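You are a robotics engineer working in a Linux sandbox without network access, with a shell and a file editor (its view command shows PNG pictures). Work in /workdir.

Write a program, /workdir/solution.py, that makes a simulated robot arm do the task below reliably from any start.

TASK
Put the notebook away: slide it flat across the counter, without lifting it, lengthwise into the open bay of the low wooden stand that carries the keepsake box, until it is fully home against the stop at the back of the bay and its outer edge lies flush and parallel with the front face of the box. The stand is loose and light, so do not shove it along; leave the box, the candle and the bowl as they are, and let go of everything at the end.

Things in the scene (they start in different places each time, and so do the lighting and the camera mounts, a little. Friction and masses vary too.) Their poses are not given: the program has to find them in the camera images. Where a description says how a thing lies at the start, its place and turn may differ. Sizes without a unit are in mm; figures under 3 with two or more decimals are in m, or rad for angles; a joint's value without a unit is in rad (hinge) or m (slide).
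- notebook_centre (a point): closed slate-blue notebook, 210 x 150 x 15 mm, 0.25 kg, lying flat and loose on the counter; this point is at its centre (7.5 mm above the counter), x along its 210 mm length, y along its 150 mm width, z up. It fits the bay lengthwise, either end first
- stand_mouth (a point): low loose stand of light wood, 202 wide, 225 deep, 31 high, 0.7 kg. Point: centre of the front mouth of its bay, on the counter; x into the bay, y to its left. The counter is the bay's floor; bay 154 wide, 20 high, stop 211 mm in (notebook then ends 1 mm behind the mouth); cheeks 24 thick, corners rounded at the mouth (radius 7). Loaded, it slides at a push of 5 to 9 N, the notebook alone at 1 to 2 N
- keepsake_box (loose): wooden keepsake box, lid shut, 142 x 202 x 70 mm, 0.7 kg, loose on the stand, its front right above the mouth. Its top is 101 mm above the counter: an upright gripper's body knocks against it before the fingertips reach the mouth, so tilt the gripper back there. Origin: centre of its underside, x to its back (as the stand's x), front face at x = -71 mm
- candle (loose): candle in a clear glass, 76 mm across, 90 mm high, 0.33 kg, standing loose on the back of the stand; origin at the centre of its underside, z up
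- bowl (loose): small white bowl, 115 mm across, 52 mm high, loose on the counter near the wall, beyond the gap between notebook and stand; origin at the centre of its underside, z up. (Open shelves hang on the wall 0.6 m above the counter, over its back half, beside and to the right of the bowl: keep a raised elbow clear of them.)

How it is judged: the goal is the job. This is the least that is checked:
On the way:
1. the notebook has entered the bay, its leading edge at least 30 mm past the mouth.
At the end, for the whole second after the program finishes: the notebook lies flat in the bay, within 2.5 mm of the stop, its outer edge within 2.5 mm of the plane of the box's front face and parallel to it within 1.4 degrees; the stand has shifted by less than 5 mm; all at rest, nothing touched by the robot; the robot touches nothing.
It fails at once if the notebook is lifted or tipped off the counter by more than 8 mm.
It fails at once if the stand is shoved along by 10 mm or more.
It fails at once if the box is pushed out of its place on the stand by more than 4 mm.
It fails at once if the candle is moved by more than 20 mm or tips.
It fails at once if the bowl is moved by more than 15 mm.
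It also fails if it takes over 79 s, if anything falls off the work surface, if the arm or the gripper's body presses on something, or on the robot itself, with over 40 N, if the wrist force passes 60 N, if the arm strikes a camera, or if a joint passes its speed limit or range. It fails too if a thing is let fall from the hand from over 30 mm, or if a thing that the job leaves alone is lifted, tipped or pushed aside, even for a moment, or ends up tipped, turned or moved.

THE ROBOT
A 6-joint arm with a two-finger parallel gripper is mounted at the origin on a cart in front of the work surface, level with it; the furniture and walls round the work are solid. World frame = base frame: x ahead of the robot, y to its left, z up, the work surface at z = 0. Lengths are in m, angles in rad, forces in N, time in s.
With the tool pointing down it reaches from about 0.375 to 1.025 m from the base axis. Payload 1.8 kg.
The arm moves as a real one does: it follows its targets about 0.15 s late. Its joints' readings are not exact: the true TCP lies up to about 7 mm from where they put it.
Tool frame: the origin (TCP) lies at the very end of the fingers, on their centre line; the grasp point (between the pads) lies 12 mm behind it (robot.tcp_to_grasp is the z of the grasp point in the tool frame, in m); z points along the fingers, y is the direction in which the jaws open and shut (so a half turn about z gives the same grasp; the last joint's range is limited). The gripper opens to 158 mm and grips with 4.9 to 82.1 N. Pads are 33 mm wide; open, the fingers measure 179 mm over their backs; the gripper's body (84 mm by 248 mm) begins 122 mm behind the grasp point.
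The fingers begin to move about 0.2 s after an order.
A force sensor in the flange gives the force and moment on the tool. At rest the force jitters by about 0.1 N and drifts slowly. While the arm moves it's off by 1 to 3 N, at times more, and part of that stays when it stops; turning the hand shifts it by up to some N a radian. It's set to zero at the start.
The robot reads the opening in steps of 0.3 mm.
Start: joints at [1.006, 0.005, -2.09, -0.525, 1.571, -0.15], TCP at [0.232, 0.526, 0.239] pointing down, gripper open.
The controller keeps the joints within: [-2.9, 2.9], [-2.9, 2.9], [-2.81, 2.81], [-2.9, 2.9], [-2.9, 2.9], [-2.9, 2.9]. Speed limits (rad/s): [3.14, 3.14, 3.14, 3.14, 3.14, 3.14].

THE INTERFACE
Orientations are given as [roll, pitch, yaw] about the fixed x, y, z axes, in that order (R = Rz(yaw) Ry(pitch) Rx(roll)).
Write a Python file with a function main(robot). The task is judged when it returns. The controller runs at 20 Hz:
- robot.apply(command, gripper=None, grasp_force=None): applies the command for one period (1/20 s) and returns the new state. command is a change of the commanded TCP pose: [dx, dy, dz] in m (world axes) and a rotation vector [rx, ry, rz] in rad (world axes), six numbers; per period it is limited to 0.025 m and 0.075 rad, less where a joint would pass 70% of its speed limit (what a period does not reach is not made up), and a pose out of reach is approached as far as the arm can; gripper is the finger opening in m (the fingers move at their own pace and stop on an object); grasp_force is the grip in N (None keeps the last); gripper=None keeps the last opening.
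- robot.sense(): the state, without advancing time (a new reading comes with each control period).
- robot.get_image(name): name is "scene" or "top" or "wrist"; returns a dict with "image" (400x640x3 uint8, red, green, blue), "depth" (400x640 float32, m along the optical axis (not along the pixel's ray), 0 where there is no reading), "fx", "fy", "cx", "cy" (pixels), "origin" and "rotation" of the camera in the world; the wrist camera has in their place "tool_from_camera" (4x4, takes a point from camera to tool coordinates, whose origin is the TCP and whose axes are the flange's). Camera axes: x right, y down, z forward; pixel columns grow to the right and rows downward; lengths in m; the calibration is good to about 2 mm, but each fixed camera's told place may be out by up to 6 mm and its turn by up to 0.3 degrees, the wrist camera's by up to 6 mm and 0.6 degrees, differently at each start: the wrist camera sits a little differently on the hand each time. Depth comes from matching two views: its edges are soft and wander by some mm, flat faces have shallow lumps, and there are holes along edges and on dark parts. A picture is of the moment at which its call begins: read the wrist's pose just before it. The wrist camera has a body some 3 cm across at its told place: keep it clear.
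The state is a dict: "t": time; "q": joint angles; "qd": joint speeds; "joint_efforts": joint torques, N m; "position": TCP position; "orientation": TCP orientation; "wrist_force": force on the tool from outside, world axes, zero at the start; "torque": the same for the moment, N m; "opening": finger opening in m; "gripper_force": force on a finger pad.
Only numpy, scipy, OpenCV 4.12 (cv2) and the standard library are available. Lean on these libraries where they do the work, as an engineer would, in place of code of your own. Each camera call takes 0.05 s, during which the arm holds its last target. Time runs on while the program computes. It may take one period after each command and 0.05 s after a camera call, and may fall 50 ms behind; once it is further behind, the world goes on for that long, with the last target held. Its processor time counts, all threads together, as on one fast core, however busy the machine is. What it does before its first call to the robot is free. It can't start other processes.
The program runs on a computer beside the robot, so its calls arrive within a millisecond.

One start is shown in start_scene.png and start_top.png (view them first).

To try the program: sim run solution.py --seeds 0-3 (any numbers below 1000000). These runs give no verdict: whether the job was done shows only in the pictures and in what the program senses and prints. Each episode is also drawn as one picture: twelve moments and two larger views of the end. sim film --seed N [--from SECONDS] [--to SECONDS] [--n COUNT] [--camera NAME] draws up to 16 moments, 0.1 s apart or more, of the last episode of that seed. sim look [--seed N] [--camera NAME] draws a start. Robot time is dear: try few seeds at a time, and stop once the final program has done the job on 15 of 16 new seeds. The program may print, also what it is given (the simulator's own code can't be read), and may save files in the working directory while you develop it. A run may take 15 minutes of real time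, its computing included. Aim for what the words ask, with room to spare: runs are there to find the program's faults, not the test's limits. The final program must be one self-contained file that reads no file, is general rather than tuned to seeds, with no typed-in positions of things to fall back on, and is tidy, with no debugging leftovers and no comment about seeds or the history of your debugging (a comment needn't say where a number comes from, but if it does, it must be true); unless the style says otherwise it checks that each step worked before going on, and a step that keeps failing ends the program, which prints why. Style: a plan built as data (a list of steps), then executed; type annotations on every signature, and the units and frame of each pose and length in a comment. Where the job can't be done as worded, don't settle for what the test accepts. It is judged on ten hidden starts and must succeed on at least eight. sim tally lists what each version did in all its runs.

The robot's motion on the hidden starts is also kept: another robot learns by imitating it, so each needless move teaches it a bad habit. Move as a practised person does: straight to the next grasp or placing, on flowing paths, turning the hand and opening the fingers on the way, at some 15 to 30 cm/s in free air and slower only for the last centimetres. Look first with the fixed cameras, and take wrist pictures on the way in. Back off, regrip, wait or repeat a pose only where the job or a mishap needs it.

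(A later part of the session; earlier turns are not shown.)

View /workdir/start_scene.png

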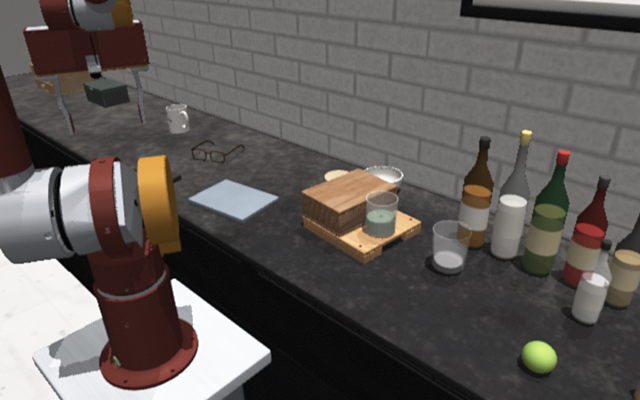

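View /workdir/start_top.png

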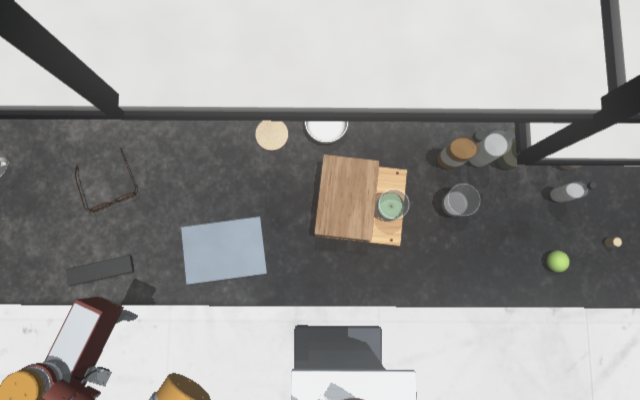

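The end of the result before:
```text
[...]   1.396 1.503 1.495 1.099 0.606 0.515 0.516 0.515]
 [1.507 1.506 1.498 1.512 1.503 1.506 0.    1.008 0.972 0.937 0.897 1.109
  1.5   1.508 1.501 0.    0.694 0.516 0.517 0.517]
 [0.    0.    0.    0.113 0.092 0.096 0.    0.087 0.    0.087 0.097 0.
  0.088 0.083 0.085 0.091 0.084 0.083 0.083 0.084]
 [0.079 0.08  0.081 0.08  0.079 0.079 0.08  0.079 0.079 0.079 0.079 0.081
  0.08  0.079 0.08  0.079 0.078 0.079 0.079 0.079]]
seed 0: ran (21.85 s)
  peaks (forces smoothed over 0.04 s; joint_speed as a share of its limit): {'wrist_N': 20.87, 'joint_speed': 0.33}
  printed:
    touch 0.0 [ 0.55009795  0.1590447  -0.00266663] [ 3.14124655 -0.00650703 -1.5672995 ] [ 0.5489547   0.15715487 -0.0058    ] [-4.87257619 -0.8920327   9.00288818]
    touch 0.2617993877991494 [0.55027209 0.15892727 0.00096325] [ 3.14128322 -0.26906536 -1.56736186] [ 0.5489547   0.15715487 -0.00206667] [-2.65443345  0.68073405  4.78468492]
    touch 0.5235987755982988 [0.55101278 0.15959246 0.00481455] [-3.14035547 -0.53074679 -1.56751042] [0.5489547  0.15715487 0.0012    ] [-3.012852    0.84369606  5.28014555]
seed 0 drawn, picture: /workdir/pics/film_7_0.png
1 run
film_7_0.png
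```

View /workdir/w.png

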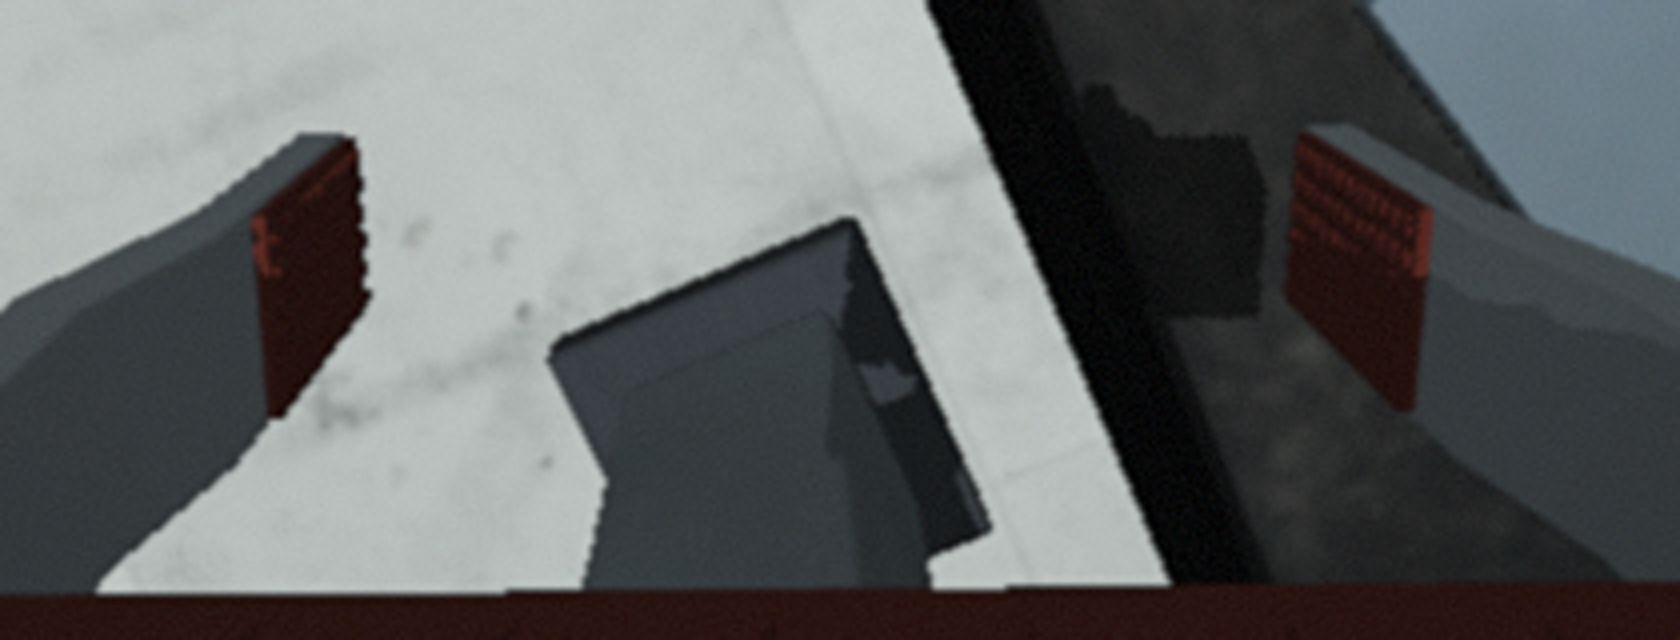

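```bash
cd /workdir; python3 -c "
import pickle,cv2,numpy as np
np.set_printoptions(precision=4,suppress=True,linewidth=200)
log,pics=pickle.load(open('data/ex1.pkl','rb'))
W=[p for p in pics if p[1]=='wrist']
cv2.imwrite('w.png',np.vstack([np.hstack([W[i+j][3]['image'][...,::-1] for j in range(2)]) for i in (0,2,4,6)]))
for s,p,q in log[:140:3]+log[-150::2]: print(round(s['t'],2),p,(s['position']-p)*1e3,s['wrist_force'].round(1),s['q'].round(2),s['opening'])
"
```

View /workdir/w.png

View /workdir/pics/film_7_0.png

```text
0.1 [0.2309 0.5243 0.237 ] [-0.3072  0.1852  0.1124] [-0.  -0.2  0.1] [ 1.01  0.01 -2.09 -0.52  1.57 -0.15] 0.15776
0.25 [0.2343 0.5225 0.2356] [-2.212   4.4606  4.4021] [0.1 0.5 0.4] [ 1.01  0.   -2.09 -0.53  1.57 -0.15] 0.15776
0.4 [0.2414 0.5186 0.2327] [-6.2324  6.6008  5.5214] [-0.7  0.2  0.7] [ 1.    0.   -2.1  -0.54  1.57 -0.12] 0.15776
0.55 [0.2517 0.5131 0.2284] [-9.1773  7.5672  6.0506] [ 0.3  0.4 -0.9] [ 0.98  0.   -2.11 -0.56  1.57 -0.07] 0.15776
0.7 [0.2649 0.5059 0.223 ] [-11.9938   9.259    7.8174] [-0.1 -0.3  0.4] [ 0.96  0.   -2.13 -0.59  1.57 -0.  ] 0.15776
0.85 [0.2806 0.4975 0.2166] [-14.2189  10.8561  10.607 ] [ 2.2 -1.8  0.6] [ 0.94  0.   -2.15 -0.63  1.57  0.09] 0.15776
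1.0 [0.2982 0.488  0.2093] [-15.8012  12.2388  12.6328] [ 3.2 -1.  -0.3] [ 0.91  0.01 -2.17 -0.67  1.56  0.19] 0.15776
1.15 [0.3174 0.4776 0.2014] [-17.2771  13.0813  13.1993] [ 4.6 -1.8  0.6] [ 0.88  0.02 -2.19 -0.71  1.55  0.32] 0.15776
1.3 [0.3377 0.4667 0.193 ] [-18.2689  13.8168  13.6828] [ 3.1 -3.2  0.5] [ 0.85  0.03 -2.21 -0.75  1.53  0.45] 0.15776
1.45 [0.3588 0.4553 0.1844] [-18.8731  14.3258  13.9555] [ 5.2 -5.6  0.9] [ 0.83  0.05 -2.22 -0.79  1.51  0.6 ] 0.15776
1.6 [0.3801 0.4438 0.1756] [-19.1021  14.6416  14.0372] [ 6.  -4.   1.4] [ 0.8   0.08 -2.22 -0.82  1.49  0.75] 0.15776
1.75 [0.4013 0.4324 0.1669] [-20.9521  12.7571  11.3408] [ 6.2 -5.9  0.5] [ 0.78  0.11 -2.22 -0.85  1.46  0.91] 0.15776
1.9 [0.4219 0.4212 0.1584] [-21.3241  11.8761   9.9589] [ 7.  -8.6  1.4] [ 0.75  0.14 -2.21 -0.86  1.43  1.06] 0.15776
2.05 [0.4415 0.4107 0.1504] [-19.5428  12.4578  10.4373] [ 7.5 -9.7  1.3] [ 0.73  0.18 -2.18 -0.86  1.4   1.22] 0.15776
2.2 [0.4597 0.4008 0.1429] [-16.894   13.0149  11.216 ] [  3.9 -11.3   1.9] [ 0.71  0.21 -2.15 -0.84  1.38  1.36] 0.15776
2.35 [0.4761 0.392  0.1361] [-15.3879  12.0173  10.0075] [  5.1 -12.    1.2] [ 0.68  0.25 -2.12 -0.82  1.36  1.5 ] 0.15776
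2.5 [0.4902 0.3844 0.1304] [-13.1706  10.9775   9.001 ] [  3.7 -13.    1.4] [ 0.66  0.28 -2.08 -0.79  1.34  1.62] 0.15776
2.65 [0.5015 0.3783 0.1257] [-10.6007   9.6363   7.7671] [  4.3 -13.6   1.8] [ 0.65  0.3  -2.05 -0.75  1.33  1.72] 0.15776
2.8 [0.5098 0.3739 0.1223] [-7.6209  8.0323  6.3928] [  4.1 -14.1   0.8] [ 0.63  0.33 -2.02 -0.72  1.33  1.81] 0.15776
2.95 [0.5144 0.3713 0.1204] [-4.2436  6.179   4.8872] [  3.3 -14.1   2.3] [ 0.62  0.34 -2.   -0.7   1.32  1.87] 0.15776
3.1 [0.5154 0.3708 0.12  ] [-0.5904  3.5939  2.9981] [  3.2 -13.7   2.1] [ 0.61  0.35 -1.98 -0.69  1.32  1.9 ] 0.15776
3.25 [0.5154 0.3708 0.12  ] [0.5047 2.5594 1.8999] [  2.4 -14.7   2.3] [ 0.61  0.36 -1.98 -0.68  1.32  1.91] 0.15776
3.4 [0.5154 0.3708 0.12  ] [0.7918 2.2302 1.6425] [  2.1 -14.6   2.2] [ 0.61  0.36 -1.98 -0.68  1.32  1.91] 0.15776
3.6 [0.5154 0.3708 0.1163] [1.0127 2.0071 5.0932] [  1.7 -14.3   2.1] [ 0.61  0.36 -1.98 -0.68  1.32  1.91] 0.15776
3.75 [0.5154 0.3708 0.1003] [ 1.2709  2.1953 16.4117] [  1.7 -14.9   1.6] [ 0.61  0.37 -1.98 -0.68  1.32  1.91] 0.15776
3.9 [0.5154 0.3708 0.0775] [ 3.3489  3.4277 24.0739] [  3.1 -15.    2. ] [ 0.61  0.4  -1.99 -0.73  1.32  1.91] 0.15776
4.05 [0.5154 0.3708 0.0547] [ 1.604   2.1833 22.2448] [  2.6 -14.7   2.1] [ 0.61  0.44 -2.   -0.78  1.32  1.91] 0.15776
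4.2 [0.5154 0.3708 0.0387] [ 1.4477  2.0274 15.9733] [  3.1 -15.3   2.6] [ 0.61  0.48 -2.01 -0.83  1.32  1.91] 0.15776
4.35 [0.5154 0.3708 0.035 ] [0.7868 1.544  4.3451] [  2.3 -15.2   0.5] [ 0.61  0.51 -2.02 -0.86  1.32  1.91] 0.15776
4.5 [0.5154 0.3708 0.035 ] [1.425  2.0142 1.7922] [  2.6 -14.5   2. ] [ 0.61  0.52 -2.02 -0.88  1.32  1.91] 0.15776
4.65 [0.5154 0.3708 0.035 ] [1.6964 2.1593 1.9757] [  2.5 -14.5   1.8] [ 0.61  0.52 -2.02 -0.88  1.32  1.91] 0.15776
4.9 [0.516  0.3688 0.0359] [0.6258 3.8232 0.7794] [  2.4 -14.4   1.9] [ 0.61  0.52 -2.02 -0.88  1.32  1.91] 0.15776
5.05 [0.5191 0.3592 0.04  ] [-1.7958 10.6223 -4.0123] [  2.  -14.    1.7] [ 0.61  0.52 -2.02 -0.88  1.32  1.91] 0.15776
5.2 [0.524  0.344  0.0467] [-2.892  15.5483 -6.3399] [  1.9 -15.1   0.7] [ 0.59  0.5  -2.03 -0.87  1.32  1.92] 0.15776
5.35 [0.5299 0.3255 0.0547] [-3.4347 18.0582 -6.2324] [  2.  -14.3   3.1] [ 0.56  0.48 -2.03 -0.85  1.32  1.94] 0.15776
5.5 [0.5361 0.3062 0.0631] [-3.8237 18.9873 -5.978 ] [  0.2 -15.5   1.8] [ 0.53  0.46 -2.04 -0.82  1.32  1.96] 0.15776
5.65 [0.5418 0.2885 0.0707] [-3.4899 17.6399 -5.2016] [  0.2 -14.9   2.8] [ 0.5   0.43 -2.04 -0.8   1.32  1.98] 0.15776
5.8 [0.5462 0.2748 0.0767] [-2.4449 14.1042 -3.6565] [  1.3 -15.5   2.2] [ 0.47  0.42 -2.04 -0.78  1.32  2.  ] 0.15776
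5.95 [0.5485 0.2677 0.0798] [-0.6956  8.375  -1.2161] [  1.8 -15.7   2.6] [ 0.45  0.4  -2.04 -0.76  1.33  2.01] 0.15776
6.1 [0.5486 0.2672 0.08  ] [0.8495 2.6101 1.042 ] [  0.7 -14.9   2.2] [ 0.44  0.4  -2.04 -0.75  1.33  2.01] 0.15776
6.25 [0.5486 0.2672 0.08  ] [0.5795 2.0021 1.0157] [  0.2 -15.1   1.7] [ 0.43  0.39 -2.04 -0.75  1.33  2.02] 0.15776
6.4 [0.5486 0.2672 0.08  ] [0.5914 2.0187 1.0409] [  0.4 -15.2   1.6] [ 0.43  0.39 -2.04 -0.75  1.33  2.02] 0.15776
6.6 [0.5486 0.2602 0.0763] [0.6196 8.649  4.6682] [  0.4 -14.5   2.2] [ 0.43  0.39 -2.04 -0.75  1.33  2.02] 0.15776
6.75 [0.5487 0.2434 0.0673] [-0.5287 16.9397  9.5776] [  0.1 -14.7   2. ] [ 0.42  0.39 -2.06 -0.77  1.33  2.  ] 0.15776
6.9 [0.5488 0.2227 0.0563] [ 2.1431 21.4089 14.6303] [ -0.  -15.    5.1] [ 0.4   0.4  -2.09 -0.81  1.33  1.98] 0.15776
7.05 [0.5488 0.2039 0.0462] [ 0.9303 19.0757 12.3813] [  0.2 -16.1   2.7] [ 0.37  0.41 -2.12 -0.86  1.32  1.95] 0.15776
7.2 [0.5488 0.193  0.0404] [ 1.2808 11.7749  8.5983] [ -0.  -15.5   2. ] [ 0.34  0.42 -2.15 -0.9   1.32  1.92] 0.15776
12.9 [ 0.549   0.1572 -0.0039] [1.0976 1.8681 2.7007] [  0.5 -15.1   0.3] [ 0.13  0.5  -2.28 -1.21  1.56  1.7 ] 0.08
13.0 [ 0.549   0.1572 -0.0049] [1.0897 1.862  2.6946] [  0.6 -15.8   0.2] [ 0.13  0.5  -2.28 -1.21  1.56  1.7 ] 0.08
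13.1 [ 0.549   0.1572 -0.0058] [1.1432 1.8898 3.1334] [ -4.2 -16.2   9.2] [ 0.13  0.51 -2.28 -1.21  1.56  1.7 ] 0.08
13.2 [0.549  0.1572 0.0009] [ 1.1846  1.8929 -3.5836] [ -9.1 -17.1  20. ] [ 0.13  0.51 -2.28 -1.21  1.56  1.7 ] 0.08
13.3 [0.549  0.1572 0.0133] [  0.7459   1.5218 -15.4154] [  1.7 -15.3  -2.9] [ 0.13  0.5  -2.28 -1.21  1.56  1.7 ] 0.08
13.4 [0.549  0.1572 0.02  ] [  0.0912   1.4705 -13.0372] [  0.8 -14.8  -0.9] [ 0.13  0.48 -2.28 -1.18  1.56  1.7 ] 0.08
13.5 [0.549  0.1572 0.0199] [ 1.3498  1.391  -2.3365] [  0.4 -15.2   1.2] [ 0.13  0.45 -2.28 -1.16  1.56  1.7 ] 0.08
13.6 [0.549  0.1572 0.0197] [-0.3902 -0.4946 -0.3172] [ -0.2 -15.7  -0.4] [ 0.13  0.44 -2.28 -1.15  1.56  1.7 ] 0.08
13.7 [0.549  0.1572 0.0194] [-0.956  -2.2245 -0.2857] [  0.3 -16.2  -0.8] [ 0.14  0.44 -2.27 -1.14  1.53  1.72] 0.06144000000000001
13.8 [0.549  0.1572 0.019 ] [ 1.0627 -1.0729  2.3194] [ -0.  -16.5   1.4] [ 0.16  0.44 -2.26 -1.12  1.5   1.74] 0.04288
13.9 [0.549  0.1572 0.0186] [ 1.8693 -0.4595  4.0066] [ -0.5 -15.8   1.5] [ 0.19  0.45 -2.25 -1.11  1.46  1.76] 0.04032
14.0 [0.549  0.1572 0.0183] [ 1.7023 -0.0653  4.0468] [  0.2 -14.9   1.9] [ 0.21  0.45 -2.24 -1.09  1.41  1.79] 0.04
14.1 [0.549  0.1572 0.0181] [1.4962 0.4815 3.8256] [ -0.2 -14.8   2.6] [ 0.23  0.46 -2.23 -1.07  1.37  1.81] 0.04
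14.2 [0.549  0.1572 0.018 ] [1.4206 0.8601 3.5678] [  0.3 -14.9   1.8] [ 0.25  0.46 -2.22 -1.05  1.34  1.83] 0.04
14.3 [0.549  0.1572 0.018 ] [1.4246 1.2189 2.9746] [  0.4 -14.7   2. ] [ 0.26  0.47 -2.21 -1.04  1.32  1.84] 0.04
14.4 [0.549  0.1572 0.018 ] [1.2266 1.1095 2.2715] [  0.7 -15.9   1.7] [ 0.26  0.47 -2.21 -1.04  1.32  1.84] 0.04
14.5 [0.549  0.1572 0.018 ] [1.1177 1.258  1.8457] [  0.3 -15.2   2.2] [ 0.27  0.47 -2.21 -1.03  1.31  1.84] 0.04
14.6 [0.549  0.1572 0.018 ] [1.0869 1.4188 1.6157] [  0.4 -15.2   2.3] [ 0.27  0.47 -2.21 -1.03  1.31  1.84] 0.04
14.8 [0.549  0.1572 0.0171] [1.0683 1.7344 2.3405] [  0.2 -15.8   2.1] [ 0.27  0.47 -2.21 -1.03  1.31  1.84] 0.04
14.9 [0.549  0.1572 0.0161] [0.7125 1.7187 2.4637] [ -0.  -15.8   2.1] [ 0.27  0.47 -2.21 -1.03  1.31  1.84] 0.04
15.0 [0.549  0.1572 0.0152] [-0.0036  1.5673  2.0185] [  0.  -15.6   1.8] [ 0.27  0.48 -2.21 -1.03  1.31  1.84] 0.04
15.1 [0.549  0.1572 0.0143] [-0.5995  1.3963  1.6523] [  0.3 -14.9   2.4] [ 0.27  0.48 -2.21 -1.03  1.31  1.84] 0.04
15.2 [0.549  0.1572 0.0133] [0.0804 1.5936 2.0228] [  0.1 -15.8   2.3] [ 0.27  0.48 -2.21 -1.04  1.31  1.84] 0.04
15.3 [0.549  0.1572 0.0124] [0.7604 1.7751 2.4775] [  0.3 -15.6   2.1] [ 0.27  0.48 -2.21 -1.04  1.31  1.84] 0.04
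15.4 [0.549  0.1572 0.0115] [1.0426 1.8415 2.6214] [  0.2 -15.6   2.2] [ 0.27  0.48 -2.21 -1.05  1.31  1.84] 0.04
15.5 [0.549  0.1572 0.0105] [1.3603 1.949  2.8279] [  0.3 -15.8   2.2] [ 0.27  0.49 -2.21 -1.05  1.31  1.84] 0.04
15.6 [0.549  0.1572 0.0096] [1.5346 1.9706 2.916 ] [  0.4 -16.2   2.4] [ 0.27  0.49 -2.21 -1.05  1.31  1.84] 0.04
15.7 [0.549  0.1572 0.0087] [1.6911 2.0385 3.0122] [  0.4 -15.3   2.3] [ 0.27  0.49 -2.21 -1.05  1.31  1.84] 0.04
15.8 [0.549  0.1572 0.0077] [1.8103 2.0508 3.0717] [  0.4 -15.1   2. ] [ 0.27  0.49 -2.21 -1.06  1.31  1.84] 0.04
15.9 [0.549  0.1572 0.0068] [1.9084 2.0842 3.1294] [  0.4 -15.2   2. ] [ 0.27  0.5  -2.21 -1.06  1.31  1.84] 0.04
16.0 [0.549  0.1572 0.0059] [1.9883 2.1072 3.1685] [  0.4 -15.1   2.4] [ 0.27  0.5  -2.21 -1.06  1.31  1.84] 0.04
16.1 [0.549  0.1572 0.0049] [2.0739 2.1279 3.2184] [  0.8 -15.1   2.5] [ 0.27  0.5  -2.21 -1.06  1.31  1.84] 0.04
16.2 [0.549  0.1572 0.004 ] [2.1344 2.1549 3.2474] [  0.3 -15.5   1.8] [ 0.27  0.5  -2.21 -1.07  1.31  1.84] 0.04
16.3 [0.549  0.1572 0.0031] [2.1949 2.1602 3.2747] [  0.4 -15.7   2. ] [ 0.27  0.51 -2.21 -1.07  1.31  1.84] 0.04
16.4 [0.549  0.1572 0.0021] [2.1277 2.1245 3.2694] [ -0.3 -15.7   2.5] [ 0.27  0.51 -2.21 -1.07  1.31  1.84] 0.04
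16.5 [0.549  0.1572 0.0012] [1.3746 1.9688 2.8216] [  0.5 -15.1   1.9] [ 0.27  0.51 -2.21 -1.07  1.31  1.84] 0.04
16.6 [0.549  0.1572 0.0003] [1.2696 1.8954 2.7788] [  0.4 -15.4   2.4] [ 0.27  0.51 -2.21 -1.08  1.31  1.84] 0.04
16.7 [ 0.549   0.1572 -0.0007] [1.23   1.9092 2.7698] [  0.1 -15.    2.1] [ 0.27  0.51 -2.21 -1.08  1.31  1.84] 0.04
16.8 [ 0.549   0.1572 -0.0016] [1.194  1.7634 2.7591] [  0.4 -15.1   2.8] [ 0.27  0.52 -2.21 -1.08  1.31  1.84] 0.04
16.9 [ 0.549   0.1572 -0.0004] [1.3817 1.7828 1.2671] [ -4.6 -15.2  12.1] [ 0.27  0.52 -2.21 -1.08  1.31  1.84] 0.04
17.0 [0.549  0.1572 0.009 ] [ 1.3851  1.7765 -8.1615] [ -5.  -15.5  12.2] [ 0.27  0.52 -2.21 -1.08  1.31  1.84] 0.04
17.1 [0.549  0.1572 0.0184] [  0.1394   1.0458 -14.5853] [  1.  -16.1   1. ] [ 0.27  0.51 -2.21 -1.07  1.31  1.84] 0.04
17.2 [0.549  0.1572 0.02  ] [ 0.6606  1.9205 -6.1956] [  0.8 -15.5   2.4] [ 0.27  0.48 -2.21 -1.05  1.31  1.84] 0.04
17.3 [0.549  0.1572 0.0198] [ 0.7038  0.9371 -0.3892] [  0.4 -15.9   3.1] [ 0.27  0.47 -2.21 -1.04  1.31  1.85] 0.04
17.4 [0.549  0.1572 0.0195] [-2.1138  0.4098 -0.6359] [ -0.5 -15.8   0.8] [ 0.28  0.47 -2.21 -1.02  1.29  1.86] 0.033600000000000005
17.5 [0.549  0.1572 0.0192] [0.6072 1.0632 3.3023] [  0.2 -15.3   3. ] [ 0.29  0.47 -2.19 -1.    1.27  1.87] 0.00864
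17.6 [0.549  0.1572 0.0188] [1.997  1.8999 4.6665] [  0.2 -15.2   1.7] [ 0.31  0.48 -2.18 -0.98  1.23  1.9 ] 0.0009600000000000001
17.7 [0.549  0.1572 0.0185] [1.0352 2.2085 3.9698] [ -0.7 -15.    2.9] [ 0.33  0.49 -2.16 -0.94  1.19  1.92] 0.00032
17.8 [0.549  0.1572 0.0182] [1.1336 2.6001 3.8751] [  0.6 -14.7   4. ] [ 0.35  0.5  -2.14 -0.91  1.15  1.95] 0.00032
17.9 [0.549  0.1572 0.018 ] [0.9406 3.0277 3.5021] [  0.4 -13.9   3.3] [ 0.37  0.51 -2.13 -0.88  1.12  1.98] 0.00032
18.0 [0.549  0.1572 0.018 ] [0.9502 3.1501 2.909 ] [  0.2 -13.8   3.9] [ 0.38  0.52 -2.12 -0.86  1.1   1.99] 0.00032
18.1 [0.549  0.1572 0.018 ] [0.8772 2.6241 2.1961] [  0.2 -14.8   3.9] [ 0.38  0.52 -2.11 -0.85  1.09  2.  ] 0.00032
18.2 [0.549  0.1572 0.018 ] [1.0058 2.0154 1.9092] [  0.2 -14.9   3.6] [ 0.38  0.52 -2.11 -0.85  1.08  2.  ] 0.00032
18.3 [0.549  0.1572 0.018 ] [1.0548 1.7808 1.7159] [  0.9 -15.    4.1] [ 0.38  0.52 -2.11 -0.85  1.08  2.  ] 0.00032
18.5 [0.549  0.1572 0.0175] [1.0828 1.7187 1.9686] [  0.1 -15.3   4.2] [ 0.38  0.52 -2.11 -0.85  1.08  2.  ] 0.00032
18.6 [0.549  0.1572 0.0166] [1.081  1.6844 2.6243] [ -0.1 -14.6   4.6] [ 0.38  0.52 -2.11 -0.85  1.08  2.  ] 0.00032
18.7 [0.549  0.1572 0.0157] [0.4559 1.4538 2.3854] [  0.6 -14.9   3.8] [ 0.38  0.53 -2.11 -0.85  1.08  2.  ] 0.00032
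18.8 [0.549  0.1572 0.0147] [-0.0556  1.2336  2.1137] [  0.3 -14.3   3.8] [ 0.38  0.53 -2.11 -0.85  1.08  2.  ] 0.00032
18.9 [0.549  0.1572 0.0138] [-0.4608  1.1178  1.8716] [  0.4 -14.9   3.7] [ 0.38  0.53 -2.11 -0.85  1.08  2.  ] 0.00032
19.0 [0.549  0.1572 0.0129] [0.5089 1.4301 2.4005] [  0.2 -15.6   4.1] [ 0.38  0.53 -2.11 -0.86  1.08  2.  ] 0.00032
19.1 [0.549  0.1572 0.0119] [0.8248 1.6248 2.5528] [  0.5 -14.9   4.1] [ 0.38  0.54 -2.11 -0.86  1.08  2.  ] 0.00032
19.2 [0.549  0.1572 0.011 ] [1.1503 1.7075 2.7136] [  0.3 -14.9   4.4] [ 0.38  0.54 -2.11 -0.86  1.08  2.  ] 0.00032
19.3 [0.549  0.1572 0.0101] [1.3537 1.8241 2.8285] [ -0.3 -14.7   4.1] [ 0.38  0.54 -2.11 -0.86  1.08  2.  ] 0.00032
19.4 [0.549  0.1572 0.0091] [1.5    1.8615 2.8983] [ -0.1 -15.3   3.6] [ 0.38  0.54 -2.11 -0.87  1.08  2.  ] 0.00032
19.5 [0.549  0.1572 0.0082] [1.608  1.9219 2.9538] [  0.1 -14.6   4.2] [ 0.38  0.54 -2.11 -0.87  1.08  2.  ] 0.00032
19.6 [0.549  0.1572 0.0073] [1.6984 1.9507 2.9928] [  0.8 -14.4   4.1] [ 0.38  0.55 -2.11 -0.87  1.08  2.  ] 0.00032
19.7 [0.549  0.1572 0.0063] [1.7812 1.9762 3.0416] [  0.5 -14.7   3.8] [ 0.38  0.55 -2.11 -0.87  1.08  2.  ] 0.00032
19.8 [0.549  0.1572 0.0054] [1.8291 2.008  3.0619] [  0.2 -14.1   4.3] [ 0.38  0.55 -2.11 -0.88  1.08  2.  ] 0.00032
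19.9 [0.549  0.1572 0.0045] [1.8935 2.0153 3.0975] [ -0.3 -14.7   4.2] [ 0.38  0.55 -2.11 -0.88  1.08  2.  ] 0.00032
20.0 [0.549  0.1572 0.0035] [1.9149 2.1646 3.133 ] [  0.5 -14.7   4.3] [ 0.38  0.55 -2.11 -0.88  1.08  2.  ] 0.00032
20.1 [0.549  0.1572 0.0026] [1.8331 2.5223 3.1288] [  0.2 -14.7   4.3] [ 0.38  0.56 -2.11 -0.88  1.08  2.  ] 0.00032
20.2 [0.549  0.1572 0.0017] [1.9764 2.4222 3.2476] [ -0.6 -14.6   6.9] [ 0.38  0.56 -2.11 -0.89  1.08  2.  ] 0.00032
20.3 [0.549  0.1572 0.0026] [2.1393 2.4217 2.0826] [ -5.8 -13.8  14.2] [ 0.38  0.56 -2.11 -0.89  1.08  2.  ] 0.00032
20.4 [0.549  0.1572 0.0106] [ 2.1544  2.4175 -5.9637] [ -6.5 -13.9  14.5] [ 0.38  0.56 -2.11 -0.89  1.08  2.  ] 0.00032
20.5 [0.549  0.1572 0.0186] [  1.545    1.9485 -12.1072] [  0.2 -15.3   2. ] [ 0.38  0.55 -2.11 -0.88  1.08  2.  ] 0.00032
```

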